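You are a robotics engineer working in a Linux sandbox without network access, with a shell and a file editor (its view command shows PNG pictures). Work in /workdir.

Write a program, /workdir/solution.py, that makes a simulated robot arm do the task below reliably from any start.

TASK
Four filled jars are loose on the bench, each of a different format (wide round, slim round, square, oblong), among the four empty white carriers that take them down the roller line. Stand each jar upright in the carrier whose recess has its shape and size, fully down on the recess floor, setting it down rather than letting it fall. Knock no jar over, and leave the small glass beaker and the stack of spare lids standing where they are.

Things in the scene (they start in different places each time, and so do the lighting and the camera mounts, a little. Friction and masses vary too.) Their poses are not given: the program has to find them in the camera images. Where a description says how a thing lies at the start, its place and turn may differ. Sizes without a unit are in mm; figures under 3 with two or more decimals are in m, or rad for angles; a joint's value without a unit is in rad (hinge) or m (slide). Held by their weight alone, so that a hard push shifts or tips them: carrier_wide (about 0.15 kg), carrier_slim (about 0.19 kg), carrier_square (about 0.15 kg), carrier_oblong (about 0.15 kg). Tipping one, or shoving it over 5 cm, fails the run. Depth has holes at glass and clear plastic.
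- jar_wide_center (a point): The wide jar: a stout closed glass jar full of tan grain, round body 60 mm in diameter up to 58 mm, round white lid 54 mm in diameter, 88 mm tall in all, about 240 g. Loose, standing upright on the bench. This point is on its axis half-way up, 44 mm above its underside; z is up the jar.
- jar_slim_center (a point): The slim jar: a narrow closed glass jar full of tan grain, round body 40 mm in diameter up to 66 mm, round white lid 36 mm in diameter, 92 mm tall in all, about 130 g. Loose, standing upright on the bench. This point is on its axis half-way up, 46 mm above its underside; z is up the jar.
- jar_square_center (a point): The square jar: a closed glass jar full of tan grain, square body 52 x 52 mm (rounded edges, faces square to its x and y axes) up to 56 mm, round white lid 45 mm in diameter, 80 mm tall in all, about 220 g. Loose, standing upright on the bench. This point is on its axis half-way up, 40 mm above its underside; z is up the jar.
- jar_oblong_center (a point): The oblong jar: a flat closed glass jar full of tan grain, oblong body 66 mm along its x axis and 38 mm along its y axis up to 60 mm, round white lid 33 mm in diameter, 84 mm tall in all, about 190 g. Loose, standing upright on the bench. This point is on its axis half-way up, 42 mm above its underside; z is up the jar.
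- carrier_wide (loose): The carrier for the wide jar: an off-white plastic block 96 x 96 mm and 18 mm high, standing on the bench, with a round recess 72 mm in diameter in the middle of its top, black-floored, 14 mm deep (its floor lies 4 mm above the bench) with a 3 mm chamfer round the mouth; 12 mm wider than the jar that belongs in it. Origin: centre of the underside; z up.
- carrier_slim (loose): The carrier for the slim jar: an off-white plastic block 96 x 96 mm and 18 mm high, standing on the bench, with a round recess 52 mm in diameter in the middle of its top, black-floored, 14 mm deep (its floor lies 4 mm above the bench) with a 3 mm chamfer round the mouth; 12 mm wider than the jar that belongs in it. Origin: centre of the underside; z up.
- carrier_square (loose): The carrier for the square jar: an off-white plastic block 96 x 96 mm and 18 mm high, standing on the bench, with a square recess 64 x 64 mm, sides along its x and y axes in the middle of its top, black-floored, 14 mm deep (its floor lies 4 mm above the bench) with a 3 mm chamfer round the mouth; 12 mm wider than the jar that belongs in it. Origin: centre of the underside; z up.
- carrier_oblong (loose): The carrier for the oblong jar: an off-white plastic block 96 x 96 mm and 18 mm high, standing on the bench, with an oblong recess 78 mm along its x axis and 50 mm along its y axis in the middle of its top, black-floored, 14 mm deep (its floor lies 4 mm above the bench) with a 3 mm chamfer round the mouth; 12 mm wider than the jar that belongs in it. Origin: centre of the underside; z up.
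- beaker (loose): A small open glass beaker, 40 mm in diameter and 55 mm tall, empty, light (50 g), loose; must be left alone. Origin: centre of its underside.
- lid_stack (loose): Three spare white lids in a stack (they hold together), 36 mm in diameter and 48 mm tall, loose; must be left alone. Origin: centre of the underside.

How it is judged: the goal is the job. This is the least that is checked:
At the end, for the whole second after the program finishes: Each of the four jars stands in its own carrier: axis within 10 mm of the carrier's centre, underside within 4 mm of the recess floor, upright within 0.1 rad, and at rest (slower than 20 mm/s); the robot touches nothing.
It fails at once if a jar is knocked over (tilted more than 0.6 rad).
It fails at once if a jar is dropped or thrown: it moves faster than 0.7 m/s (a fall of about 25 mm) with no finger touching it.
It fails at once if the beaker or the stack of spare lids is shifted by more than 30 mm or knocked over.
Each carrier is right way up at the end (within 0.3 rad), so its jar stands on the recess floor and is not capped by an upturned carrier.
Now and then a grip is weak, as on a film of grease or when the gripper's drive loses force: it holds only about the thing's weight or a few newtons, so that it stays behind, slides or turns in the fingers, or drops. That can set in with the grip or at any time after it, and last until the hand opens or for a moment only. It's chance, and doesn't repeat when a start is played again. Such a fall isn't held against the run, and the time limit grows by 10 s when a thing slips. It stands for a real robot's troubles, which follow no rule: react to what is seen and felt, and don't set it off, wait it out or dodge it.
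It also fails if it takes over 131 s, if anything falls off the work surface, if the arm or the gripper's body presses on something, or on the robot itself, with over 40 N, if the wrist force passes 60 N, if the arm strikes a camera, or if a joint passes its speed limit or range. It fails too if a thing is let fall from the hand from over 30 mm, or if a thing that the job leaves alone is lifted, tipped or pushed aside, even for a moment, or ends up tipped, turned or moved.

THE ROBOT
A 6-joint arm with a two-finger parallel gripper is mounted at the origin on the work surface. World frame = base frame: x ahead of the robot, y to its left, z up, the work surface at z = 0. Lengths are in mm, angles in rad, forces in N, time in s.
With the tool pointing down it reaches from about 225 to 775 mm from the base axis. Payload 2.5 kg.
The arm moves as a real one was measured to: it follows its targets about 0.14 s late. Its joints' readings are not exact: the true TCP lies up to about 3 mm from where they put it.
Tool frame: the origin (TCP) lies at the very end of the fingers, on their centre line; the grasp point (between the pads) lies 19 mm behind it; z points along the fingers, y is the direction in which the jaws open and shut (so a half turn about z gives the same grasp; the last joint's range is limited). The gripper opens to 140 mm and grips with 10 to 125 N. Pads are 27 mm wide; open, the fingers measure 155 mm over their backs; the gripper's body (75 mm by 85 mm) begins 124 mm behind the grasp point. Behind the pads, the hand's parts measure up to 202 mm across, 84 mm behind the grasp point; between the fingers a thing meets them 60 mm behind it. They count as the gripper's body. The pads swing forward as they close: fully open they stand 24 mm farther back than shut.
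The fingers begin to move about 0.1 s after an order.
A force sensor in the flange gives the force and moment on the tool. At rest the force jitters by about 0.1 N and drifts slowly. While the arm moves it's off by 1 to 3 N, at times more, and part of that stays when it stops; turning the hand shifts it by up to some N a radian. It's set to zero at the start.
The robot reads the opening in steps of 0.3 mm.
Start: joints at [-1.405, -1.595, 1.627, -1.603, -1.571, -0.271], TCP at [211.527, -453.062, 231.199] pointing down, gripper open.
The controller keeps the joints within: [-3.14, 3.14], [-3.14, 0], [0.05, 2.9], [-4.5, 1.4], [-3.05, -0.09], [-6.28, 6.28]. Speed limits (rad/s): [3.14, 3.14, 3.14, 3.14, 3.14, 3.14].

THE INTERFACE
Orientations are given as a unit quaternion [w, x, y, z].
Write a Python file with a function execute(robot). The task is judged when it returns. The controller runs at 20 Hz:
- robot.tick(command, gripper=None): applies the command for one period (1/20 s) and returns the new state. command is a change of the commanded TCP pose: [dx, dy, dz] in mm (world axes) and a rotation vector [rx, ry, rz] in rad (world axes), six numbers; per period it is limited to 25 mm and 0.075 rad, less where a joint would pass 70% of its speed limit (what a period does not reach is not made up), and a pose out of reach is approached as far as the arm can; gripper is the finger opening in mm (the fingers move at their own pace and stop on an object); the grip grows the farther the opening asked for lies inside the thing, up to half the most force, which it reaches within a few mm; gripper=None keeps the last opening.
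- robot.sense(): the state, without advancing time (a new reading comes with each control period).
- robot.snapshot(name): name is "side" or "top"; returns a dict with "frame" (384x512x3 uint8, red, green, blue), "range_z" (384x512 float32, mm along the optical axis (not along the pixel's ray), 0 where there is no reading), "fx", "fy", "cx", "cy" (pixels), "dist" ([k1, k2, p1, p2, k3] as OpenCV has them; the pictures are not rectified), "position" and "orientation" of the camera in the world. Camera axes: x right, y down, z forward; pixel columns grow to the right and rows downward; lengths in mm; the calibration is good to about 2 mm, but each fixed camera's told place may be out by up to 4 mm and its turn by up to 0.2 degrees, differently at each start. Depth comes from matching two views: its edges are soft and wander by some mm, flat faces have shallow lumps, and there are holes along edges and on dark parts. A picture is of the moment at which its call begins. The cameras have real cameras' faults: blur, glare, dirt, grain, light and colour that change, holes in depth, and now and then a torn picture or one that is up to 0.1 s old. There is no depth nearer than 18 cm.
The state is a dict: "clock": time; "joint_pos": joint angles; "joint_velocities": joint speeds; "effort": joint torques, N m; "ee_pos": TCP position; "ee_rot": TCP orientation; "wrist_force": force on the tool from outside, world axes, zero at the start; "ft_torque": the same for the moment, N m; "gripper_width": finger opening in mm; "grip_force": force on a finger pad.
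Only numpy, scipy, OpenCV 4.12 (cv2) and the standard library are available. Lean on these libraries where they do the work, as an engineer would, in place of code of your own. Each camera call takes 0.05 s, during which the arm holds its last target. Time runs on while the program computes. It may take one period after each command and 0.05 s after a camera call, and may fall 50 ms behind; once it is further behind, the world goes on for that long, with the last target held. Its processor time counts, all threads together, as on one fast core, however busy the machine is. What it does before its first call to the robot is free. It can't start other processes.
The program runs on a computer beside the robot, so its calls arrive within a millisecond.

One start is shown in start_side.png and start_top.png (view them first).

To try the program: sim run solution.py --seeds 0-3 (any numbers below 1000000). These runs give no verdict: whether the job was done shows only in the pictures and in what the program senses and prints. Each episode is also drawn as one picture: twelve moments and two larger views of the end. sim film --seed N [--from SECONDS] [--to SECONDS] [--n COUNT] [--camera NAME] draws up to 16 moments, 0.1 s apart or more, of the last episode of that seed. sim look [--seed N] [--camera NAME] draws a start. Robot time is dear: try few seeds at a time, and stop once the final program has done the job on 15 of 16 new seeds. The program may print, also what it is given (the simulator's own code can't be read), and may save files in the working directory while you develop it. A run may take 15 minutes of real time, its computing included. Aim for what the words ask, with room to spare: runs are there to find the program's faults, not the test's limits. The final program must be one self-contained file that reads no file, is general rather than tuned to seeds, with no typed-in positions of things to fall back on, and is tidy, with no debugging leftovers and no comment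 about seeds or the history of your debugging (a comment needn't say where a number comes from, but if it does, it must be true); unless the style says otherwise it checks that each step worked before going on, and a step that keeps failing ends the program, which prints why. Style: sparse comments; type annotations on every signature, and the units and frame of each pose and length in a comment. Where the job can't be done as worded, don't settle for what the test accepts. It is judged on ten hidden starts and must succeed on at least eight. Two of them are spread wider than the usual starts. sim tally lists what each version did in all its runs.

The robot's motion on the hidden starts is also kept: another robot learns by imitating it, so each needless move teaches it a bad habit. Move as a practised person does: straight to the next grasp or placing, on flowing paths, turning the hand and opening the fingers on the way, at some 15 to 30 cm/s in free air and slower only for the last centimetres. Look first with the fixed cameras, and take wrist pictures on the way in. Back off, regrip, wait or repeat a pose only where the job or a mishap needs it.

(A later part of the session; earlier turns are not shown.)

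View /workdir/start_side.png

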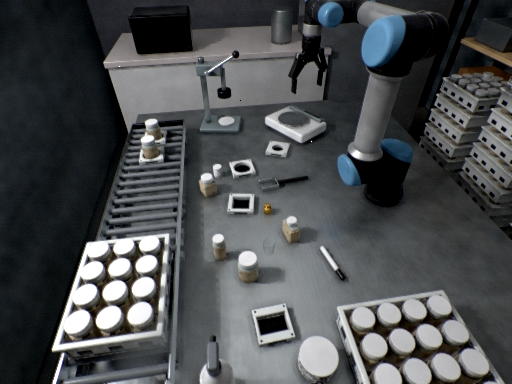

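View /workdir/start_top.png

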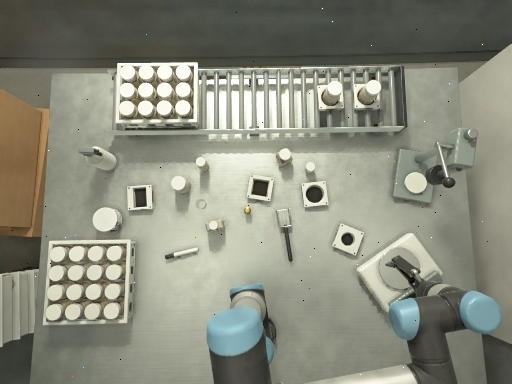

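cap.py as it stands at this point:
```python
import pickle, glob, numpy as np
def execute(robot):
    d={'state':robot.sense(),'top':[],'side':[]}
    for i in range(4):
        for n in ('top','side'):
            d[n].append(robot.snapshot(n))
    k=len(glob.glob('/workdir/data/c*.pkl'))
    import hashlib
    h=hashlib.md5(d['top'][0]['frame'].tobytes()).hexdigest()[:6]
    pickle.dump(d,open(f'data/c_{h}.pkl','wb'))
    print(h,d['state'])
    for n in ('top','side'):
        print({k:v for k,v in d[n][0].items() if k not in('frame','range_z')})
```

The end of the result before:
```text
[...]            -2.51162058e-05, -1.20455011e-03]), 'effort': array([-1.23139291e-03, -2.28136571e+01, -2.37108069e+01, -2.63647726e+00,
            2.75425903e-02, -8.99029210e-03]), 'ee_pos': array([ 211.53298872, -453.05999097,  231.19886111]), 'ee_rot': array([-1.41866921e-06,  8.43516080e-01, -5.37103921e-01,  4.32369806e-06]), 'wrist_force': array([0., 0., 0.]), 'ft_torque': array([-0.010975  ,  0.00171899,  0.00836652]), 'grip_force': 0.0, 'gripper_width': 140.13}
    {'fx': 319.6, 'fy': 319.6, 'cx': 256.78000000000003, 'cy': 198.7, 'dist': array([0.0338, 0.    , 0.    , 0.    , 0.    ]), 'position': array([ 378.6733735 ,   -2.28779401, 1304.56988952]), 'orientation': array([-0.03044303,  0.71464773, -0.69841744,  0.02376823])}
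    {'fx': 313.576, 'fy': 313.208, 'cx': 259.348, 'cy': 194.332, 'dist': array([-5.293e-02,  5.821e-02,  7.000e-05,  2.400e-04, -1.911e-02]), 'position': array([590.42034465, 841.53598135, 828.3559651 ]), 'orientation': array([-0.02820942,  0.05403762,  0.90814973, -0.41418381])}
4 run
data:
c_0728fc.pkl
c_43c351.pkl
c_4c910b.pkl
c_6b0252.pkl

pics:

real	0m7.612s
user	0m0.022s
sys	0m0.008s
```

```bash
cd /workdir; cat > viz.py <<'E'
import pickle, sys, numpy as np, cv2
from scipy.spatial.transform import Rotation as R
def rot(q): return R.from_quat([q[1],q[2],q[3],q[0]]).as_matrix()
def cloud(s,z=None):
    K=np.array([[s['fx'],0,s['cx']],[0,s['fy'],s['cy']],[0,0,1]])
    u,v=np.meshgrid(np.arange(512.),np.arange(384.))
    n=cv2.undistortPoints(np.stack([u,v],-1).reshape(-1,1,2),K,s['dist']).reshape(384,512,2)
    z=s['range_z'] if z is None else z
    return np.dstack([n*z[...,None],z])@rot(s['orientation']).T+s['position']
if __name__=='__main__':
  d=pickle.load(open(sys.argv[1],'rb'))
  for n,(x0,x1,y0,y1) in (('top',(100,390,125,285)),('side',(160,370,125,365))):
    s=d[n][0]; P=cloud(s); h=P[...,2]
    c=cv2.applyColorMap(np.clip((h+10)/110*255,0,255).astype(np.uint8),cv2.COLORMAP_TURBO); c[s['range_z']==0]=0
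    f=lambda a,i:cv2.resize(a[y0:y1,x0:x1],None,fx=5 if n=='top' else 4,fy=5 if n=='top' else 4,interpolation=i)
    cv2.imwrite(f'pics/{n}.png',(np.vstack if n=='top' else np.hstack)([f(s['frame'][...,::-1],cv2.INTER_CUBIC),f(c,0)]))
E
python3 viz.py data/c_0728fc.pkl
```

View /workdir/pics/top.png

View /workdir/pics/side.png

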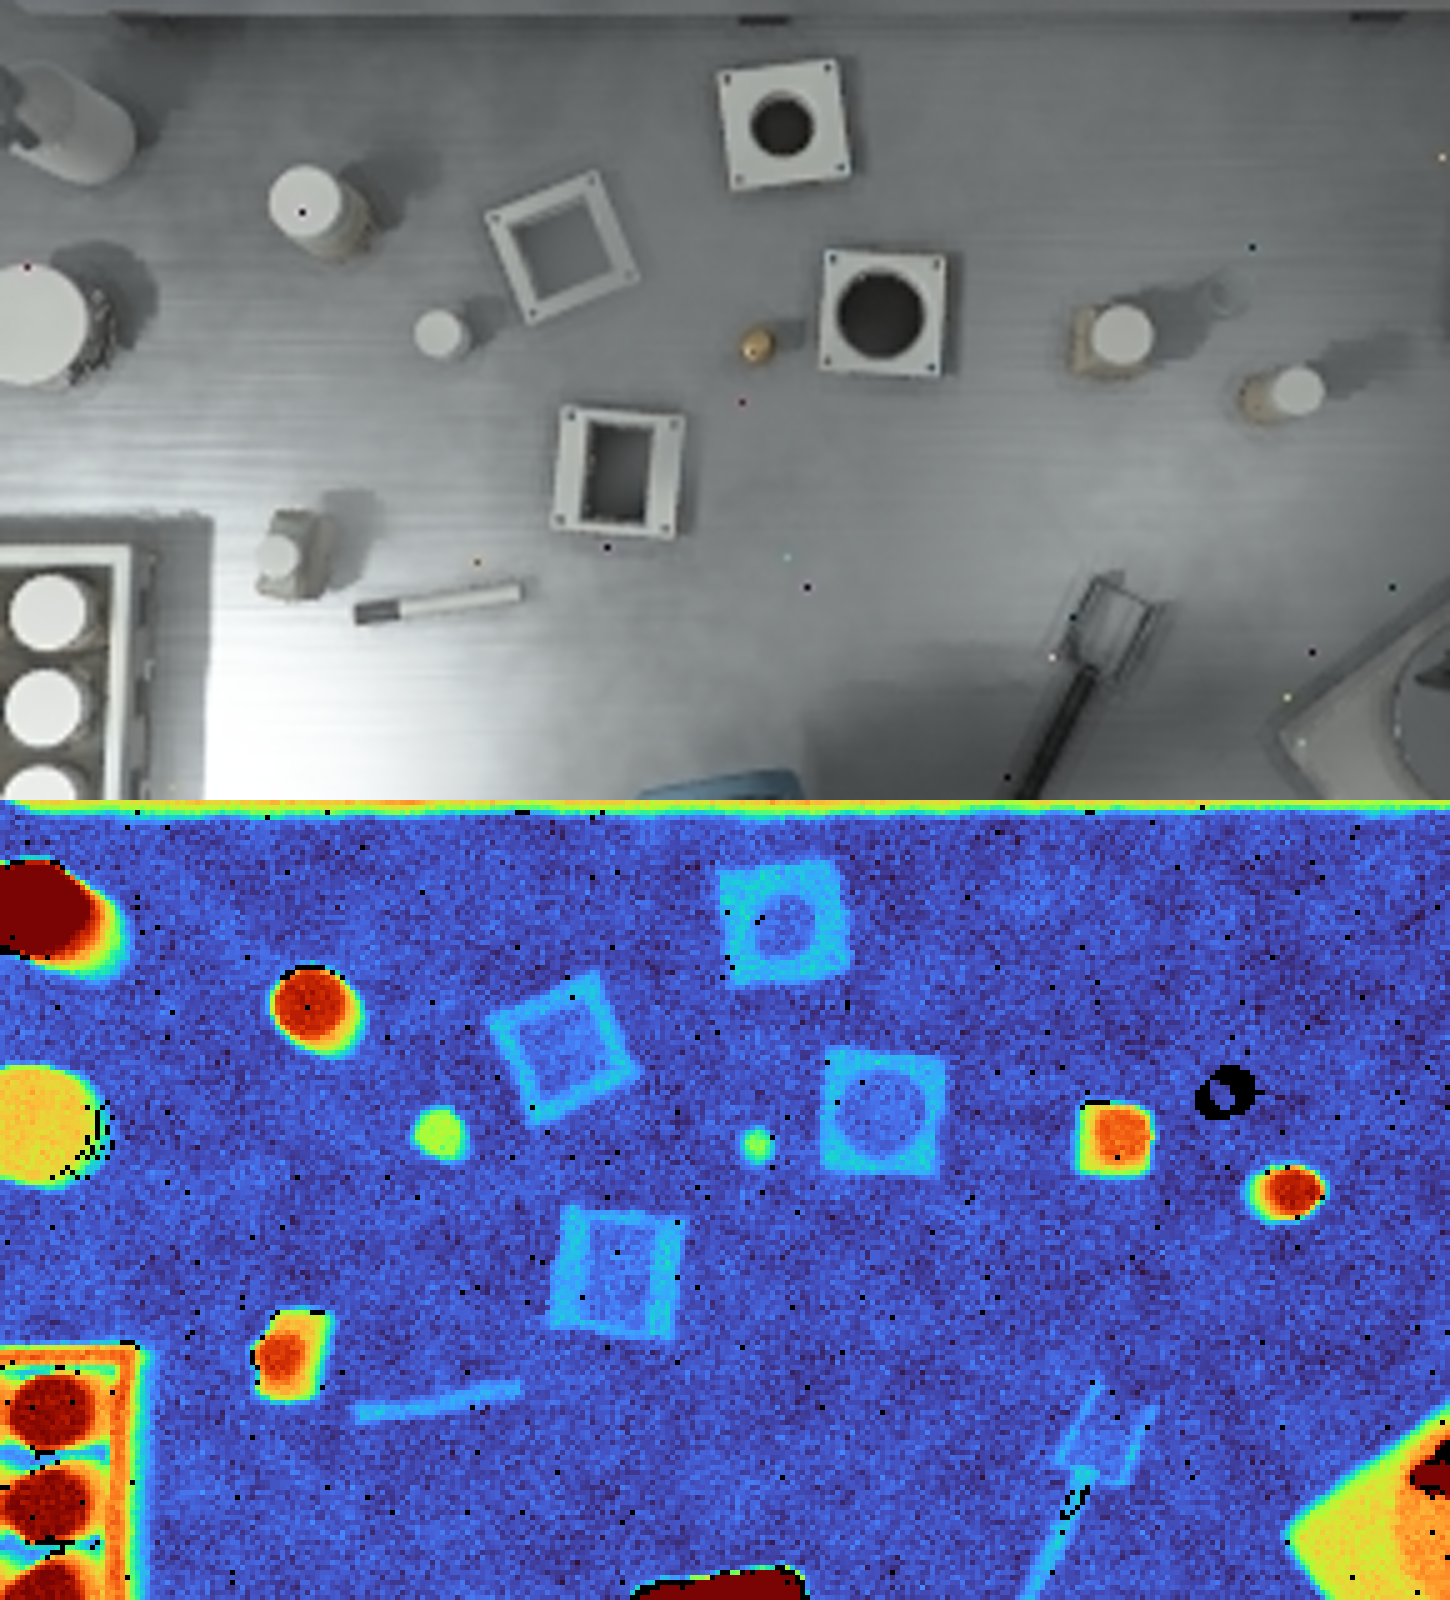

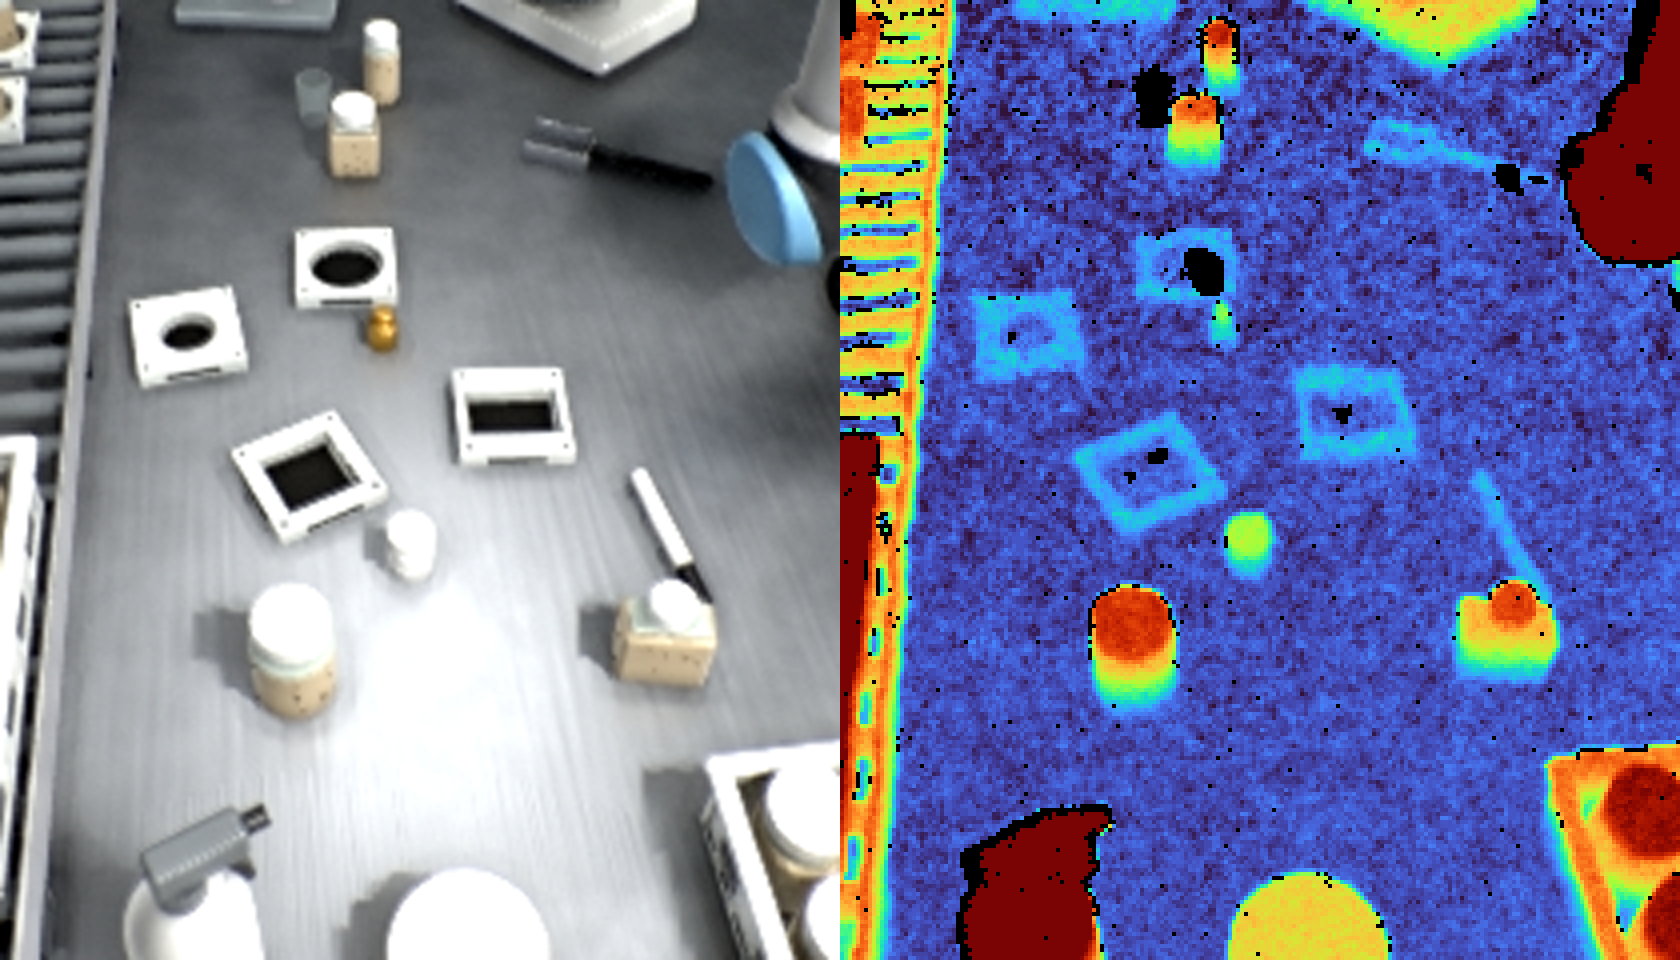

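```bash
cd /workdir; sim run cap.py --seeds 4-15 | grep -E "^    [0-9a-f]{6} " | cut -c1-11 | tr -d ' ' > order.txt; printf "0728fc\n4c910b\n43c351\n6b0252\n" | cat - order.txt > o2; i=0; for h in $(cat o2); do mv data/c_$h.pkl data/s$i.pkl; i=$((i+1)); done; rm o2 order.txt; ls data
cat > v2.py <<'E'
from viz import *
ims=[];hs=[]
for i in range(16):
    d=pickle.load(open(f'data/s{i}.pkl','rb'))
    ims.append(d['top'][0]['frame'][40:340,30:490,::-1])
    if i<4:
      for n in('top','side'):
        Z=np.array([s['range_z'] for s in d[n]]); Z[Z==0]=np.nan
        H=np.array([cloud(s,z)[...,2] for s,z in zip(d[n],Z)]); P=cloud(d[n][0],np.nanmean(Z,0))
        m=(abs(P[...,2])<7)&(P[...,0]>200)&(P[...,0]<700)&(abs(P[...,1])<450)
        A=np.c_[P[m][:,:2]-[450,0],np.ones(m.sum())]; c=np.linalg.lstsq(A,P[m][:,2],rcond=None)[0]
        print(i,n,'single',np.nanstd(H[0][m]),'mean',np.std(P[m][:,2]-A@c),'temporal',np.nanmean(np.nanstd(H,0,ddof=1)[m]),c)
cv2.imwrite('pics/all.png',np.vstack([np.hstack(ims[i*4:i*4+4]) for i in range(4)]))
E
python3 v2.py 2>/dev/null
```

View /workdir/pics/all.png

```text
s0.pkl
s1.pkl
s10.pkl
s11.pkl
s12.pkl
s13.pkl
s14.pkl
s15.pkl
s2.pkl
s3.pkl
s4.pkl
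s5.pkl
s6.pkl
s7.pkl
s8.pkl
s9.pkl
0 top single 2.9693476192865833 mean 1.8730654556416142 temporal 2.4349832959876605 [ 0.00038319  0.00130083 -0.26958975]
0 side single 3.389646140144494 mean 2.064275170762149 temporal 2.8230149569054968 [-0.002589    0.00105502 -0.73467349]
1 top single 3.077720026955297 mean 1.814649422769593 temporal 2.5151110401118397 [-4.66347844e-04  3.35259198e-03  1.06149163e+00]
1 side single 3.456756783773962 mean 2.08202138207921 temporal 2.8753337068825977 [-1.05506437e-03 -1.91406060e-03 -1.24059423e+00]
2 top single 2.9406152649448583 mean 1.7444051087544523 temporal 2.491096500354235 [ 1.89035034e-03 -6.02061398e-05  2.10671624e+00]
2 side single 3.6266070217938298 mean 2.3194922985314346 temporal 2.9680916883431023 [ 2.71700865e-03  7.58405973e-05 -2.80332005e+00]
3 top single 3.151850467243925 mean 2.019947549238289 temporal 2.5242473595203703 [ 5.30224184e-04 -2.28235491e-03 -1.25695173e+00]
3 side single 3.2134510035259156 mean 1.806264066139965 temporal 2.757752199916412 [-1.70949263e-04 -2.92059127e-03  2.42319793e+00]
```

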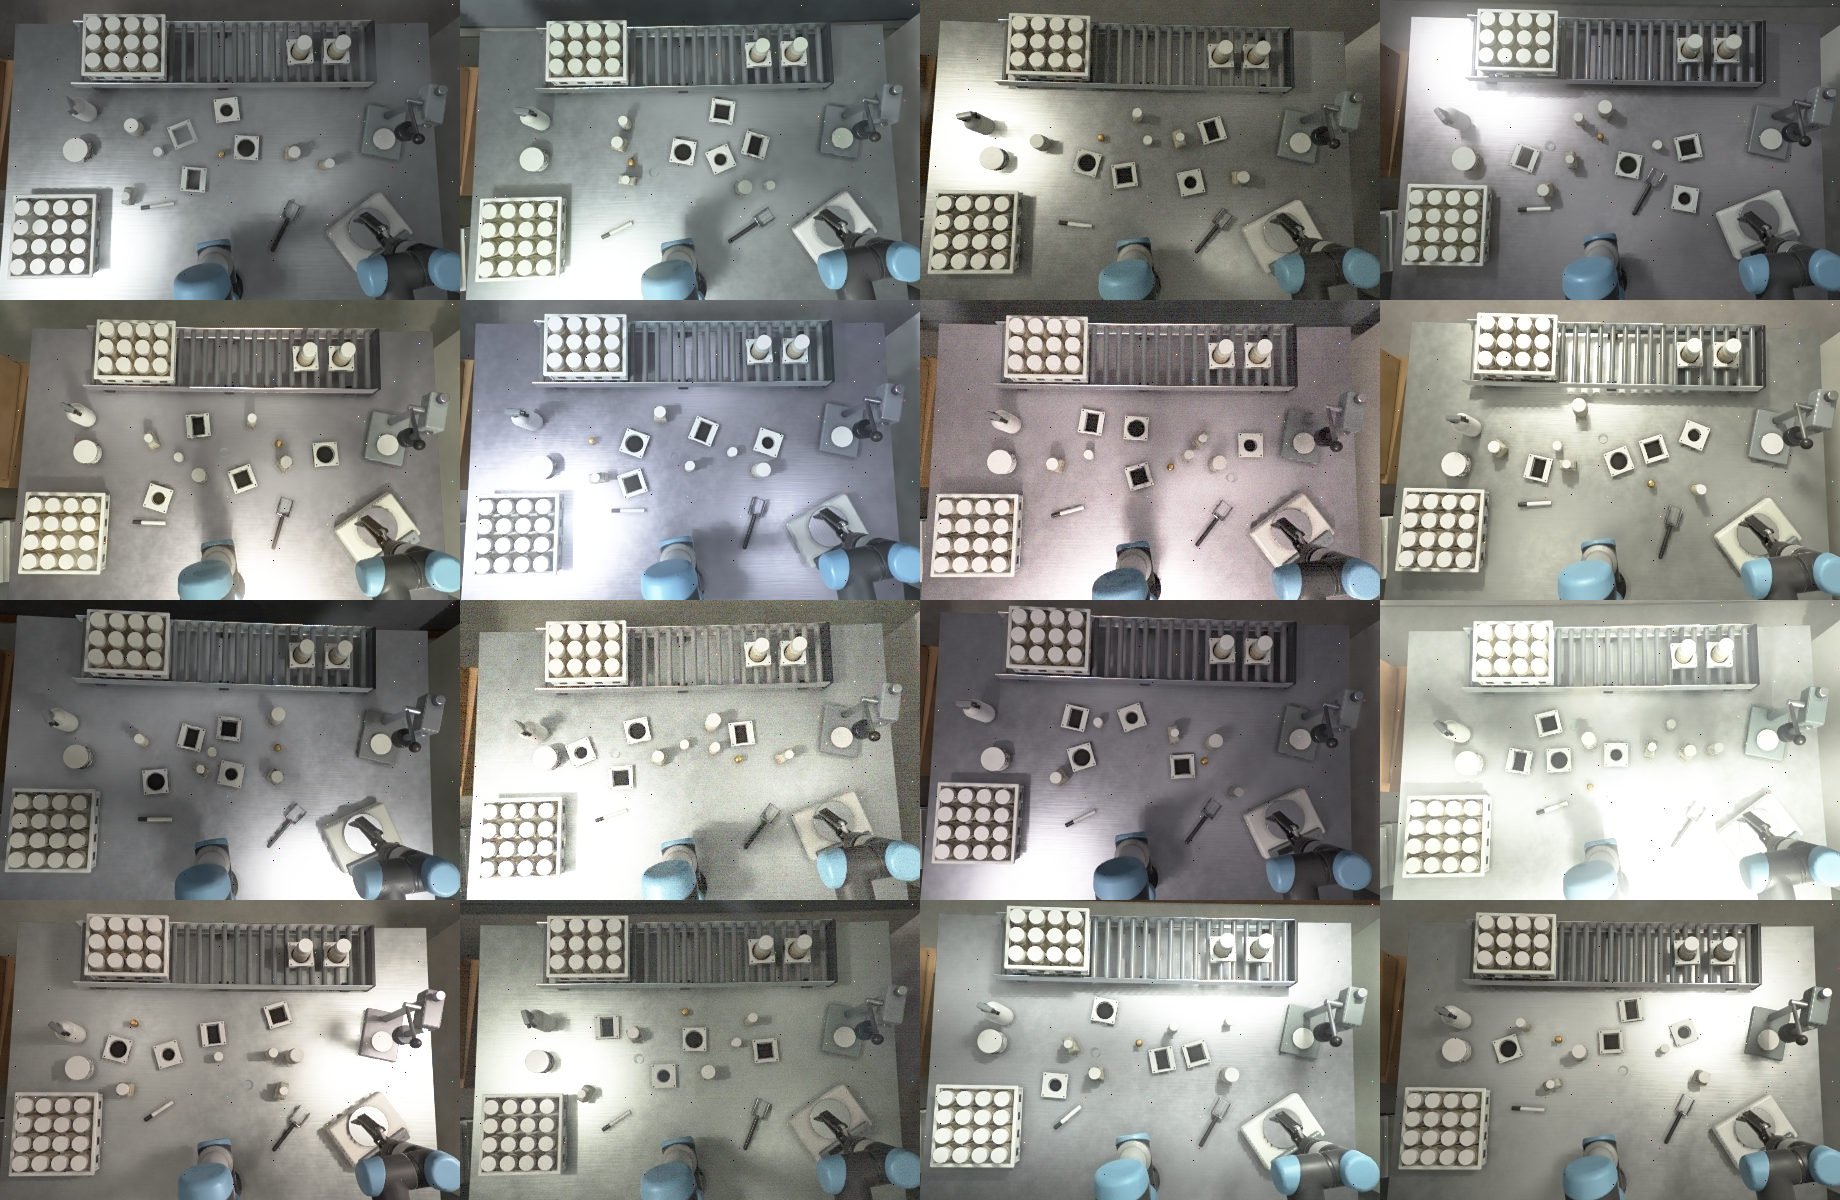

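```bash
cd /workdir; cat > perc.py <<'E'
"""Stand four jars in their carriers, using the fixed depth cameras and the wrist force.

Lengths are in mm, angles in rad, forces in N and times in s. Positions are in the
world (robot base) frame unless a comment names another. A planar pose is
(x, y, yaw): mm, mm and rad about world z.
"""
from __future__ import annotations

import itertools
from dataclasses import dataclass, field
from typing import Any, Callable

import cv2
import numpy as np
from scipy import ndimage, optimize
from scipy.interpolate import BSpline
from scipy.spatial.transform import Rotation

Array = np.ndarray
cv2.setNumThreads(1)


class Failure(Exception):
    """A step that cannot be completed."""


@dataclass(frozen=True)
class Format:
    name: str
    half: tuple[float, float]  # mm, half sizes of the body along the jar's x and y
    corner: float  # mm, corner radius of the body
    shoulder: float  # mm above the jar's underside, where the body ends
    lid: float  # mm, radius
    height: float  # mm
    period: float  # rad of yaw after which it looks the same; 0 if round


FORMATS = (
    Format("wide", (30, 30), 30, 58, 27, 88, 0.0),
    Format("slim", (20, 20), 20, 66, 18, 92, 0.0),
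    Format("square", (26, 26), 6, 56, 22.5, 80, np.pi / 2),
    Format("oblong", (33, 19), 6, 60, 16.5, 84, np.pi),
)
CARRIER_HALF, CARRIER_TOP, RECESS_FLOOR, RECESS_PLAY = 48.0, 18.0, 4.0, 6.0  # mm
BEAKER_TOP = 55.0  # mm
REACH = (225.0, 775.0)  # mm from the base axis
CELL, MAP_HALF = 3.0, 900.0  # mm; the height map is centred on the base
MAP_SIZE = int(2 * MAP_HALF / CELL) + 1
SOFT=1.6

def rotation(quaternion: Array) -> Rotation:
    return Rotation.from_quat(np.roll(quaternion, -1))


def wrap(angle: float, period: float) -> float:
    return (angle + period / 2) % period - period / 2


def to_local(xy: Array, pose: Array) -> tuple[Array, Array]:
    """World points (..., 2) in the frame of a planar pose, mm."""
    dx, dy = xy[..., 0] - float(pose[0]), xy[..., 1] - float(pose[1])
    c, s = float(np.cos(pose[2])), float(np.sin(pose[2]))
    return c * dx + s * dy, c * dy - s * dx


def box_distance(x: Array, y: Array, half: tuple[float, float], corner: float) -> Array:
    """Signed distance, mm, to a rounded rectangle centred in the frame of x and y."""
    a, b = np.abs(x) - (half[0] - corner), np.abs(y) - (half[1] - corner)
    outside = np.sqrt(np.maximum(a, 0) ** 2 + np.maximum(b, 0) ** 2)
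    return outside + np.minimum(np.maximum(a, b), 0) - corner


@dataclass(frozen=True)
class Shape:
    """A jar, or the carrier that takes it."""
    format: Format
    is_jar: bool

    @property
    def height(self) -> float:
        return self.format.height if self.is_jar else CARRIER_TOP

    @property
    def radius(self) -> float:
        if not self.is_jar:
            return CARRIER_HALF * 2 ** 0.5
        f = self.format
        return float(np.hypot(f.half[0] - f.corner, f.half[1] - f.corner)) + f.corner

    @property
    def period(self) -> float:
        return self.format.period if self.is_jar else max(self.format.period, np.pi / 2)

    def section(self, x: Array, y: Array, z: Array) -> Array:
        """Level signed distance to the outline, mm; x, y, z in the thing's own frame."""
        f = self.format
        if self.is_jar:
            neck = np.clip((z - f.shoulder) / 8, 0, 1)
            body = box_distance(x, y, f.half, f.corner)
            return body + neck * (np.sqrt(x * x + y * y) - f.lid - body)
        half = (f.half[0] + RECESS_PLAY, f.half[1] + RECESS_PLAY)
        recess = box_distance(x, y, half, 0.0 if f.period else half[0])
        chamfer = np.maximum(z - (CARRIER_TOP - 3), 0)
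        hollow = np.where(z > RECESS_FLOOR, chamfer - recess, -99)
        return np.maximum(np.maximum(np.abs(x), np.abs(y)) - CARRIER_HALF, hollow)


class Camera:
    """A fixed depth camera, levelled against the bench."""

    def __init__(self, shots: list[dict]) -> None:
        shot = shots[0]
        rows, cols = shot["range_z"].shape
        matrix = np.array([[shot["fx"], 0, shot["cx"]], [0, shot["fy"], shot["cy"]], [0, 0, 1]])
        pixels = np.dstack(np.meshgrid(np.arange(cols), np.arange(rows))).astype(np.float32)
        flat = cv2.undistortPoints(pixels.reshape(-1, 1, 2), matrix, np.asarray(shot["dist"]))
        rays = np.dstack([flat.reshape(rows, cols, 2), np.ones((rows, cols))])
        self.focal = float(shot["fx"])
        self.origin = np.array(shot["position"], float)  # mm, world
        self.rays = rays @ rotation(shot["orientation"]).as_matrix().T  # world, per mm of depth
        self._level(mean_depth(shots))
        self.slope = (self.rays[..., :2] / np.minimum(self.rays[..., 2:], -0.05)).astype(np.float32)
        self.foot = (self.origin[:2] - self.slope * self.origin[2]).astype(np.float32)  # mm, at z = 0

    def _level(self, depth: Array) -> None:
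        points = (self.origin + self.rays * depth[..., None])[::3, ::3].reshape(-1, 3)
        points = points[(np.abs(points[:, 2]) < 15) & (np.hypot(*points[:, :2].T) < REACH[1])
                        & (points[:, 0] > 0)]
        if len(points) < 500:
            raise Failure("a camera does not see the bench")
        design = np.c_[points[:, :2] - self.origin[:2], np.ones(len(points))]
        keep = np.ones(len(points), bool)
        for band in (8, 5, 4, 4):
            plane = np.linalg.lstsq(design[keep], points[keep, 2], rcond=None)[0]
            keep = np.abs(design @ plane - points[:, 2]) < band
        self.rays = self.rays @ Rotation.from_rotvec([-plane[1], plane[0], 0]).as_matrix().T
        self.origin[2] -= plane[2]


def mean_depth(shots: list[dict]) -> Array:
    """Mean depth, mm; NaN where at least half of the pictures have a hole."""
    stack = np.array([shot["range_z"] for shot in shots])
    count = (stack > 0).sum(0)
    return np.where(2 * count > len(shots), stack.sum(0) / np.maximum(count, 1), np.nan)


class View:
    """What one camera sees at one time: a world point for each pixel."""

    def __init__(self, camera: Camera, shots: list[dict]) -> None:
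        self.camera = camera
        self.z = (camera.origin[2] + camera.rays[..., 2] * mean_depth(shots)).astype(np.float32)
        self.xy = camera.foot + camera.slope * self.z[..., None]


class Patch:
    """The pixels of a view round one thing, for comparing with a rendering of it."""

    def __init__(self, view: View, centre: Array, radius: float, top: float) -> None:
        # centre: mm, world xy; radius and top (mm) bound the thing
        camera = view.camera
        sight = (centre - camera.origin[:2]) / (top / 2 - camera.origin[2])
        miss = np.abs(camera.slope[::4, ::4] - sight.astype(np.float32))
        row, col = 4 * np.array(np.unravel_index((miss[..., 0] + miss[..., 1]).argmin(), miss.shape[:2]))
        window = np.s_[max(row - 45, 0):row + 45, max(col - 45, 0):col + 45]
        foot, slope, z, xy = camera.foot[window], camera.slope[window], view.z[window], view.xy[window]
        nearest = np.clip(((centre - foot) * slope).sum(-1) / ((slope ** 2).sum(-1) + 1e-9), 0, top)
        crosses = np.linalg.norm(foot + slope * nearest[..., None] - centre, axis=-1) < radius + 10
        foreign = (np.linalg.norm(xy - centre, axis=-1) > radius + 8) & (z > 8) | (z > top + 10)
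        hidden = foreign & (z > nearest)
        keep = crosses & np.isfinite(z) & ~ndimage.binary_dilation(hidden)
        filled = cv2.blur(np.nan_to_num(z), (3, 3))
        edge = np.hypot(*np.gradient(filled))
        self.visible = keep.sum() / max(crosses.sum(), 1)
        self.foot, self.slope, self.z = foot[keep], slope[keep], z[keep]
        self.backdrop = np.where(foreign, z, 0)[keep]
        self.noise = np.hypot(2.0, 0.3 * edge[keep])
        self.pixel = float(np.linalg.norm(camera.origin - [*centre, 0]) / camera.focal)  # mm

    def misfit(self, shape: Shape, pose: Array, base: float = 0.0) -> Array:
        """Rendered minus seen height of each pixel, in units of its noise."""
        count = 11 if shape.is_jar else 5
        edges = np.linspace(shape.height, 0 if shape.is_jar else RECESS_FLOOR, count + shape.is_jar)
        edges = edges if shape.is_jar else np.append(edges, 0)
        levels = ((edges[:-1] + edges[1:]) / 2).astype(np.float32)[:, None]
        x, y = to_local(self.foot + self.slope * (levels[..., None] + np.float32(base)), pose)
        cover = 0.5 - 0.5 * np.tanh(shape.section(x, y, levels) * (SOFT / self.pixel))
        cover = np.maximum.accumulate(cover, axis=0)
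        above = np.maximum(edges[:, None] + base, self.backdrop)
        z = self.backdrop + (cover * (above[:-1] - above[1:])).sum(0) + cover[-1] * (above[-1] - self.backdrop)
        return (z - self.z) / self.noise


def cost(misfit: Array) -> float:
    return float(np.log1p((misfit / 2) ** 2).mean()) if misfit.size else np.inf


def fit_pose(patches: list[Patch], shape: Shape, guess: Array, base: float = 0.0) -> tuple[Array, float]:
    """The planar pose that best explains the patches, and its cost."""
    free = 3 if shape.period else 2
    scale = np.array([1, 1, 1 / 40])

    def pose_of(step: Array) -> Array:
        return guess + np.append(step - 10, np.zeros(3 - free)) * scale

    def misfit(step: Array) -> Array:
        return np.concatenate([patch.misfit(shape, pose_of(step), base) for patch in patches])

    result = optimize.least_squares(misfit, np.full(free, 10.0), loss="cauchy", f_scale=2, diff_step=0.02,
                                    ftol=1e-3, xtol=3e-3, max_nfev=12)
    return pose_of(result.x), cost(result.fun)


def best_yaw(patches: list[Patch], shape: Shape, centre: Array, base: float = 0.0) -> tuple[Array, float]:
    poses = [np.array([*centre, yaw]) for yaw in np.arange(0, max(shape.period, 0.1), np.pi / 12)]
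    costs = [cost(np.concatenate([p.misfit(shape, pose, base) for p in patches])) for pose in poses]
    return poses[int(np.argmin(costs))], min(costs)


def to_cells(xy: Array) -> tuple[Array, Array]:
    index = np.clip(np.rint((xy + MAP_HALF) / CELL).astype(int), 0, MAP_SIZE - 1)
    return index[..., 0], index[..., 1]


MAP_XY = np.stack(np.meshgrid(*[np.arange(MAP_SIZE) * CELL - MAP_HALF] * 2, indexing="ij"), -1)
MAP_RANGE = np.linalg.norm(MAP_XY, axis=-1)
IN_REACH = (MAP_RANGE > REACH[0]) & (MAP_RANGE < REACH[1] + 20)


def height_map(views: list[View], ceiling: float) -> Array:
    """Height of the highest point below the ceiling (mm) in each cell; NaN where none is seen."""
    heights = np.full((MAP_SIZE, MAP_SIZE), -99, np.float32)
    for view in views:
        keep = (view.z > -20) & (view.z < ceiling)
        np.maximum.at(heights, to_cells(view.xy[keep]), view.z[keep])
    heights = np.where(heights < -50, cv2.dilate(heights, np.ones((3, 3))), heights)
    return np.where(heights < -50, np.nan, heights)


def ring_mean(values: Array, inner: float, outer: float) -> Array:
    """Mean of a map over a ring (radii in mm) round each cell."""
    steps = np.arange(-int(outer / CELL), int(outer / CELL) + 1) * CELL
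    distance = np.hypot(*np.meshgrid(steps, steps))
    kernel = ((distance >= inner) & (distance <= outer)).astype(np.float32)
    return cv2.filter2D(values.astype(np.float32), -1, kernel / kernel.sum())


def peaks(score: Array, floor: float, spacing: float, count: int) -> list[Array]:
    """World xy (mm) of the best cells within reach."""
    score, found = np.where(IN_REACH, score, -np.inf), []
    while len(found) < count and score.max() > floor:
        row, col = np.unravel_index(score.argmax(), score.shape)
        found.append(MAP_XY[row, col])
        n = int(spacing / CELL)
        score[row - n:row + n + 1, col - n:col + n + 1] = -np.inf
    return found


def jar_candidates(heights: Array) -> list[Array]:
    lids = (heights > 71) & (heights < 102)
    labels, _ = ndimage.label(ring_mean(lids, 0, 9) > 0.6)
    alone = ring_mean(~(heights > 40), 42, 60)
    found = []
    for index, box in enumerate(ndimage.find_objects(labels), 1):
        cells = MAP_XY[box][labels[box] == index]
        centre = cells.mean(0)
        at = to_cells(centre)
        if 300 < len(cells) * CELL ** 2 < 4000 and IN_REACH[at] and alone[at] > 0.55:
            found.append(centre)
    return found


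def carrier_candidates(heights: Array) -> list[Array]:
    rim = (heights > 11) & (heights < 26)
    score = ring_mean(rim, 38, 48) - ring_mean(heights > 11, 0, 22) - 0.7 * ring_mean(rim, 62, 72)
    return peaks(score, 0.35, 55, 6)


def identify(views: list[View], centres: list[Array], shapes: list[Shape]) -> list[Array]:
    """Match the shapes to candidate places (world xy, mm) and return their planar poses."""
    kind = "jars" if shapes[0].is_jar else "carriers"
    if len(centres) < len(shapes):
        raise Failure(f"only {len(centres)} of {len(shapes)} {kind} can be seen")
    radius, top = max(s.radius for s in shapes), max(s.height for s in shapes)
    fits = []
    for centre in centres:
        patches = [Patch(view, centre, radius, top) for view in views]
        fits.append([fit_pose(patches, s, best_yaw(patches, s, centre)[0]) for s in shapes])
    costs = np.array([[c for _, c in row] for row in fits]).T
    print(np.round(costs,2))
    _, chosen = optimize.linear_sum_assignment(np.minimum(costs, 9))
    return [fits[place][index][0] for index, place in enumerate(chosen)]
E
cat > t1.py <<'E'
import pickle,time,sys
from perc import *
np.set_printoptions(precision=1,suppress=True,linewidth=150)
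for i in range(16):
    d=pickle.load(open(f'data/s{i}.pkl','rb')); t=time.process_time()
    views=[View(Camera(d[n]),d[n]) for n in('top','side')]
    H=height_map(views,150); t1=time.process_time()
    J=[Shape(f,True) for f in FORMATS];C=[Shape(f,False) for f in FORMATS]
    np.set_printoptions(precision=2)
    jp=identify(views,jar_candidates(H),J); cp=identify(views,carrier_candidates(H),C)
    print('seed',i,t1-t,time.process_time()-t1)
    np.set_printoptions(precision=1)
    for s,p in zip(J+C,jp+cp):
        r=[fit_pose([Patch(v,p[:2],s.radius,s.height)],s,p) for v in views]
        print(s.format.name,p,(r[1][0]-r[0][0])*[1,1,57],round(r[0][1],2),round(r[1][1],2))
E
OMP_NUM_THREADS=1 python3 t1.py
```

```text
[[1.14 1.02 0.75 0.2 ]
 [0.95 0.22 0.82 1.02]
 [0.7  0.8  0.23 0.72]
 [0.23 0.7  0.57 1.  ]]
[[0.21 0.23 0.41 0.32]
 [0.37 0.35 0.22 0.35]
 [0.26 0.19 0.41 0.34]
 [0.32 0.31 0.39 0.19]]
seed 0 0.061272733999999995 0.34369579200000006
wide [618.4 342.9   0. ] [-3.3 -2.5  0. ] 0.15 0.13
slim [ 473.6 -399.4    0. ] [-3.5  0.8  0. ] 0.14 0.16
square [ 516.8 -273.2   -0.1] [-3.6 -0.8 -3.5] 0.2 0.2
oblong [353.  358.9   3. ] [-3.7 -2.5  1.4] 0.15 0.15
wide [543.  -94.   -0.1] [-3.3 -0.5  0.9] 0.15 0.22
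slim [697.2 -16.8   0.1] [-5.  -0.2 -1.3] 0.17 0.18
square [595.6 159.9   0.4] [-2.7 -0.4 -0.9] 0.19 0.15
oblong [416.5 115.2  -0.1] [-2.7 -1.1  2.1] 0.15 0.18
[[0.28 1.05 0.83 1.18]
 [0.94 0.67 0.82 0.26]
 [0.64 0.68 0.3  0.88]
 [0.87 0.26 0.72 0.71]]
[[0.28 0.25 0.4  0.35]
 [0.44 0.37 0.22 0.4 ]
 [0.31 0.21 0.4  0.36]
 [0.38 0.32 0.4  0.24]]
seed 1 0.06111147399999994 0.330658467
wide [ 380.9 -226.3    0. ] [ 3.3 -4.7  0. ] 0.23 0.17
slim [647.7 235.1   0. ] [ 4.7 -4.4  0. ] 0.14 0.18
square [565.4 260.6   1.2] [ 4.1 -4.5  0.6] 0.16 0.21
oblong [418.8 226.4   1.4] [ 3.9 -2.5 -0.8] 0.19 0.17
wide [529.8   7.    1.4] [ 4.2 -4.3  0.3] 0.18 0.24
slim [ 496.3 -143.8    0.4] [ 2.8 -3.2  0.6] 0.16 0.22
square [ 694.  -158.     1.4] [ 3.3 -1.4  0.6] 0.18 0.19
oblong [ 550.2 -286.7    2.8] [ 1.  -4.7 -0.7] 0.19 0.26
[[0.68 0.16 1.02 1.03]
 [0.73 1.13 0.91 0.19]
 [0.21 0.76 0.63 0.74]
 [0.53 0.97 0.26 0.65]]
[[0.19 0.24 0.32 0.41]
 [0.35 0.34 0.36 0.21]
 [0.23 0.19 0.35 0.42]
 [0.3  0.32 0.2  0.39]]
seed 2 0.054634770999999915 0.30406595699999994
wide [552.4 408.    0. ] [0.6 1.5 0. ] 0.19 0.14
slim [671.4  28.1   0. ] [3.4 1.3 0. ] 0.15 0.15
square [ 429.1 -386.8    0.1] [ 2.1 -1.  -1.1] 0.19 0.23
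oblong [ 579.7 -140.4    0.3] [ 3.6 -1.   2. ] 0.22 0.19
wide [478.6 226.2   1.3] [ 1.3  0.5 -0.3] 0.16 0.2
slim [ 405.7 -193.1    0.2] [1.1 1.1 1.7] 0.16 0.29
square [430.3  75.3   0.2] [ 0.8 -0.1 -1.2] 0.15 0.23
oblong [ 621.3 -279.9    0.3] [ 0.6 -1.4 -1. ] 0.17 0.23
[[0.82 1.13 1.   0.19]
 [0.93 1.03 0.16 1.03]
 [0.21 0.69 0.74 0.69]
 [0.7  0.22 0.61 0.96]]
[[0.2  0.28 0.3  0.4 ]
 [0.38 0.44 0.35 0.2 ]
 [0.25 0.25 0.32 0.41]
 [0.31 0.36 0.18 0.39]]
seed 3 0.05934302299999983 0.313686691
wide [674.4  26.5   0. ] [-1.2  2.9  0. ] 0.17 0.13
slim [630.9 129.    0. ] [-0.9  3.4  0. ] 0.13 0.15
square [348.1 257.3   0.1] [-0.1  3.3  1.7] 0.17 0.19
oblong [467.8 158.2   0.2] [-1.7  2.4  1.2] 0.2 0.18
wide [455.6 -71.    1.4] [-2.2  1.3 -0.8] 0.17 0.2
slim [ 325.1 -299.7    1.4] [-0.9  2.3  1.7] 0.13 0.29
square [ 532.8 -311.8    0.2] [-2.   4.6  0.3] 0.2 0.27
oblong [476.1 349.7   2.8] [-1.4  1.4  0.1] 0.18 0.17
[[0.27 0.76 1.18 1.14]
 [0.91 0.8  0.9  0.3 ]
 [0.66 0.31 0.71 0.92]
 [0.91 0.61 0.22 0.8 ]]
[[0.28 0.39 0.34 0.3  0.79]
 [0.4  0.19 0.37 0.38 0.86]
 [0.32 0.4  0.35 0.26 0.82]
 [0.38 0.38 0.25 0.35 0.78]]
seed 4 0.05625274099999977 0.38418740799999984
wide [434.4 108.8   0. ] [ 1.3 -5.6  0. ] 0.2 0.15
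slim [660.2 -93.3   0. ] [ 4.1 -6.6  0. ] 0.16 0.18
square [ 490.5 -226.5    0.7] [ 2.4 -6.9 -6.9] 0.18 0.21
oblong [576.8 308.7   0.5] [ 3.  -1.8  0.2] 0.19 0.16
wide [ 528.3 -394.2    0.1] [ 6.9 -7.2  1.4] 0.16 0.27
slim [342.6 276.    1.3] [-0.4 -3.4  0. ] 0.16 0.18
square [424.5 -60.2   0.4] [ 1.6 -5.   0.3] 0.19 0.26
oblong [642.6 123.    0.1] [ 2.1 -3.7 -1. ] 0.25 0.19
[[0.9  0.35 1.15 0.78]
 [0.72 0.95 0.2  0.74]
 [0.63 0.69 0.93 0.26]
 [0.23 0.87 0.74 0.64]]
[[0.22 0.23 0.4  0.33]
 [0.39 0.38 0.21 0.39]
 [0.26 0.18 0.41 0.34]
 [0.32 0.32 0.39 0.23]]
seed 5 0.055336542000000044 0.33851388999999976
wide [ 437.  -302.2    0. ] [ 1.4 -9.4  0. ] 0.18 0.14
slim [456.  -24.3   0. ] [-1.5 -3.8  0. ] 0.14 0.16
square [666.4  88.4  -0. ] [-0.6 -3.7 -5. ] 0.24 0.2
oblong [414.1 331.6   1.7] [-2.1 -3.5 -1.3] 0.18 0.16
wide [553.8 196.2   1.2] [-1.3 -4.9  0.5] 0.16 0.16
slim [ 550.9 -345.1    1.2] [ 2.1 -5.5  0.3] 0.15 0.22
square [392.3 204.1   0.3] [-0.3 -3.4 -0.7] 0.15 0.16
oblong [600.6 -82.8   2.8] [ 0.1 -4.3 -1.3] 0.18 0.21
[[0.79 0.21 1.03 0.98]
 [0.83 0.97 0.2  0.82]
 [0.18 0.68 0.84 0.65]
 [0.59 0.88 0.7  0.22]]
[[0.2  0.22 0.3  0.42]
 [0.39 0.35 0.33 0.22]
 [0.25 0.17 0.32 0.42]
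 [0.31 0.29 0.19 0.41]]
seed 6 0.05470418099999996 0.30456297700000023
wide [ 484.1 -288.1    0. ] [-2.2 -3.6  0. ] 0.18 0.17
slim [ 512.6 -173.     0. ] [ 0.4 -3.3  0. ] 0.16 0.19
square [474.8 346.6   1.3] [ 0.8  0.4 -1.1] 0.19 0.17
oblong [ 576.4 -225.7    2.5] [-0.3 -1.3 -0.2] 0.19 0.24
wide [625.5  31.6  -0.1] [ 0.  -1.8 -1. ] 0.19 0.2
slim [ 561.4 -427.2   -0. ] [-2.1 -3.3  1.6] 0.16 0.29
square [431.1  17.3   0.3] [-0.6  0.2  0.2] 0.14 0.19
oblong [649.1 212.2   3. ] [ 1.6 -1.4  0.1] 0.18 0.18
[[1.02 1.09 0.91 0.23]
 [0.25 0.77 0.93 0.84]
 [0.77 0.7  0.21 0.56]
 [0.64 0.3  0.72 0.79]]
[[0.25 0.27 0.35 0.42]
 [0.39 0.38 0.4  0.24]
 [0.28 0.23 0.36 0.42]
 [0.34 0.34 0.24 0.41]]
seed 7 0.05473124099999982 0.33866676900000003
wide [693.9 123.7   0. ] [ 4.1 -0.7  0. ] 0.15 0.18
slim [ 380.9 -345.2    0. ] [4.9 2.4 0. ] 0.15 0.2
square [523.4 443.9   0.9] [3.5 0.8 1.2] 0.15 0.17
oblong [463.6 162.6   1.6] [5.5 1.  1.7] 0.16 0.17
wide [485.4 -37.2   0.4] [ 5.9  1.1 -0.1] 0.15 0.22
slim [ 598.3 -338.3    1.2] [ 5.5  0.9 -1.1] 0.17 0.26
square [ 538.7 -175.8    0.3] [ 4.8  0.  -1. ] 0.18 0.21
oblong [450.2 284.9   2.9] [ 4.9 -0.  -2.5] 0.16 0.2
[[0.71 1.06 1.13 0.18]
 [0.78 0.87 0.17 0.88]
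 [0.21 0.66 0.86 0.57]
 [0.61 0.25 0.69 0.79]]
[[0.19 0.39 0.23 0.3 ]
 [0.37 0.21 0.35 0.35]
 [0.24 0.4  0.2  0.32]
 [0.31 0.38 0.31 0.19]]
seed 8 0.05413882099999956 0.32350638399999987
wide [ 668.  -214.3    0. ] [-0.8  0.9  0. ] 0.19 0.19
slim [556.2 312.3   0. ] [-1.4  2.2  0. ] 0.15 0.15
square [ 427.7 -213.2    1. ] [-1.3 -3.6  4.7] 0.16 0.18
oblong [449.   79.2   1. ] [-1.4  0.6 -0.4] 0.2 0.27
wide [397.1 259.1   0.1] [-1.8 -0.2  0. ] 0.2 0.16
slim [435.2 -41.    1.4] [0.5 0.9 0.3] 0.17 0.26
square [618.7 -27.6  -0.1] [-0.   1.5  2. ] 0.18 0.21
oblong [576.2 123.7   2.9] [-1.5 -1.   0.6] 0.16 0.2
[[0.87 0.75 1.11 0.22]
 [0.68 0.83 0.27 0.96]
 [0.62 0.29 0.94 0.66]
 [0.27 0.66 0.76 0.85]]
[[0.24 0.29 0.46 0.34]
 [0.38 0.42 0.24 0.4 ]
 [0.28 0.25 0.45 0.35]
 [0.32 0.37 0.44 0.23]]
seed 9 0.055706582000000004 0.33851005
wide [ 646.1 -118.6    0. ] [-0.7 -5.3  0. ] 0.12 0.17
slim [ 540.6 -120.7    0. ] [-1.6 -7.   0. ] 0.15 0.21
square [508.5  99.9   1.1] [-3.2 -5.5 -2.4] 0.2 0.16
oblong [ 504.9 -404.     2.1] [ 2.2 -5.8  5.7] 0.18 0.26
wide [624.9 189.7   0.2] [-3.3 -5.4  1.9] 0.15 0.16
slim [540.  416.9   0.4] [-4.6 -6.   1.2] 0.14 0.16
square [432.8 256.9   0. ] [-3.6 -5.2 -0.1] 0.19 0.17
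oblong [ 602.4 -236.3    0.1] [-2.1 -5.3  2.4] 0.16 0.27
[[1.1  0.84 0.19 0.99]
 [0.18 0.92 1.01 0.88]
 [0.79 0.27 0.64 0.61]
 [0.6  0.68 0.84 0.21]]
[[0.2  0.4  0.27 0.32]
 [0.36 0.2  0.39 0.36]
 [0.24 0.4  0.22 0.34]
 [0.31 0.38 0.33 0.21]]
seed 10 0.05569895200000019 0.30656326799999967
wide [ 548.5 -283.8    0. ] [0.1 1.9 0. ] 0.12 0.22
slim [ 353.6 -374.1    0. ] [-0.4  1.7  0. ] 0.19 0.22
square [389.2 328.6   0.7] [-2.7  4.3  0.3] 0.17 0.19
oblong [ 575.3 -125.8    0.2] [0.9 2.6 0.2] 0.17 0.2
wide [475.3 245.8   0.3] [-1.7  3.6  1.6] 0.17 0.16
slim [644.   45.9   0.4] [-0.7  3.3  0.3] 0.18 0.19
square [ 448.4 -165.7    0.1] [0.6 3.1 1.3] 0.18 0.26
oblong [634.8 277.5   2.9] [-1.3  4.8  0. ] 0.17 0.15
[[0.78 1.04 1.06 0.25]
 [0.82 0.27 0.93 1.  ]
 [0.32 0.76 0.69 0.69]
 [0.61 0.66 0.3  0.94]]
[[0.27 0.28 0.33 0.43]
 [0.41 0.38 0.37 0.23]
 [0.31 0.24 0.34 0.43]
 [0.36 0.34 0.21 0.4 ]]
seed 11 0.054089051000000055 0.3133880599999994
wide [575.9  76.9   0. ] [ 3.5 -2.3  0. ] 0.18 0.18
slim [ 534.4 -421.7    0. ] [ 6.8 -1.   0. ] 0.14 0.17
square [ 525.4 -317.4    0.8] [ 6.4 -0.5 -2.9] 0.2 0.19
oblong [ 541.8 -169.8    2.8] [ 6.  -2.6  1. ] 0.18 0.2
wide [500.4 202.6   0. ] [ 6.5 -2.8  1.3] 0.14 0.2
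slim [519.1 -31.3  -0. ] [ 5.2 -2.4  1.5] 0.15 0.19
square [653.1 246.1   0.2] [ 4.9 -3.5  0.2] 0.17 0.17
oblong [497.8 363.    3. ] [ 4.9 -2.7 -0.6] 0.19 0.15
[[0.82 1.02 0.28 0.98]
 [0.88 0.96 1.01 0.27]
 [0.19 0.64 0.78 0.86]
 [0.69 0.24 0.94 0.77]]
[[0.18 0.42 0.28 0.33]
 [0.35 0.17 0.42 0.39]
 [0.23 0.42 0.24 0.34]
 [0.3  0.4  0.35 0.22]]
seed 12 0.056326241999999915 0.3108540589999995
wide [ 508.3 -283.     0. ] [ 5.5 -0.2  0. ] 0.14 0.12
slim [ 517.  -191.3    0. ] [ 4.6 -2.3  0. ] 0.17 0.2
square [374.  378.5  -0.1] [1.4 1.7 5.6] 0.17 0.17
oblong [ 372.1 -230.     2.9] [ 3.6 -0.6 -2.2] 0.17 0.21
wide [533.1 422.8   1.3] [ 1.2  1.3 -0. ] 0.17 0.17
slim [513.6 220.7   0.3] [1.8 0.9 0.9] 0.17 0.16
square [ 679.2 -223.2    0.3] [5.6 1.4 0.3] 0.17 0.27
oblong [597.9  41.    0.1] [3.4 1.9 0.8] 0.17 0.2
[[1.15 0.19 0.81 1.04]
 [0.95 0.92 0.81 0.2 ]
 [0.7  0.61 0.22 0.8 ]
 [0.21 0.88 0.61 0.69]]
[[0.22 0.24 0.39 0.3 ]
 [0.37 0.38 0.22 0.34]
 [0.26 0.2  0.39 0.32]
 [0.33 0.31 0.38 0.19]]
seed 13 0.05551069099999939 0.31191475900000043
wide [434.9 -85.4   0. ] [-0.2 -2.3  0. ] 0.13 0.22
slim [ 643.7 -260.7    0. ] [ 1.4 -0.6  0. ] 0.2 0.17
square [590.1 202.3   0.5] [ 1.2 -3.   2.8] 0.21 0.17
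oblong [356.9 396.    2.6] [ 0.1 -3.3  1.2] 0.18 0.16
wide [570.2 -33.8   0. ] [ 0.8 -2.2  0.2] 0.19 0.24
slim [423.3  89.8   0. ] [ 1.3 -2.7 -0.3] 0.18 0.23
square [ 522.  -322.1    0.1] [ 2.4 -0.9 -4.1] 0.16 0.25
oblong [624.5 319.    0. ] [-0.6 -2.8 -1.8] 0.2 0.15
[[0.26 0.78 1.23 1.07]
 [0.83 0.86 0.95 0.25]
 [0.5  0.3  0.76 0.86]
 [0.73 0.71 0.33 0.74]]
[[0.25 0.39 0.27 0.35]
 [0.4  0.2  0.42 0.42]
 [0.29 0.4  0.24 0.36]
 [0.35 0.38 0.36 0.24]]
seed 14 0.056950792000000305 0.33760425000000005
wide [ 417.7 -333.4    0. ] [ 3.1 -5.1  0. ] 0.15 0.22
slim [ 599.4 -113.6    0. ] [ 3.2 -5.2  0. ] 0.12 0.16
square [413.1 183.1   0.1] [ 3.2 -4.9 -1.2] 0.18 0.19
oblong [522.6 287.6   0.5] [ 3.9 -4.6 -1.8] 0.19 0.2
wide [668.8 161.6   1.4] [ 3.4 -5.1 -1. ] 0.17 0.19
slim [363.3 348.4  -0.1] [ 2.5 -4.4 -0.1] 0.19 0.14
square [ 501.9 -209.8    0.3] [ 1.9 -6.5 -0.5] 0.16 0.21
oblong [473.8 -74.1   0.2] [ 2.2 -4.6  1. ] 0.19 0.2
[[1.02 0.71 0.21 1.16]
 [0.86 0.84 0.97 0.15]
 [0.64 0.21 0.67 0.9 ]
 [0.2  0.6  0.88 0.73]]
[[0.16 0.27 0.31 0.44]
 [0.35 0.4  0.39 0.25]
 [0.21 0.24 0.32 0.44]
 [0.28 0.33 0.22 0.42]]
seed 15 0.05796543200000048 0.31400513100000005
wide [505.4 117.1   0. ] [-3.1  1.5  0. ] 0.2 0.15
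slim [613.3 344.9   0. ] [-2.8 -0.6  0. ] 0.18 0.12
square [ 414.7 -366.7    1.2] [-2.4  2.6 -5. ] 0.18 0.17
oblong [378.5 223.2   2. ] [-2.8  0.9  2.2] 0.17 0.15
wide [520.6 412.5   0.4] [-2.   0.7  0.7] 0.16 0.15
slim [ 600.1 -305.5    0.4] [-4.2  1.9 -0.6] 0.19 0.26
square [557.5  -7.8   0.1] [-4.3  1.9  0.2] 0.19 0.19
oblong [691.1 -89.1   0.1] [-2.4  1.2 -1.9] 0.18 0.22
```

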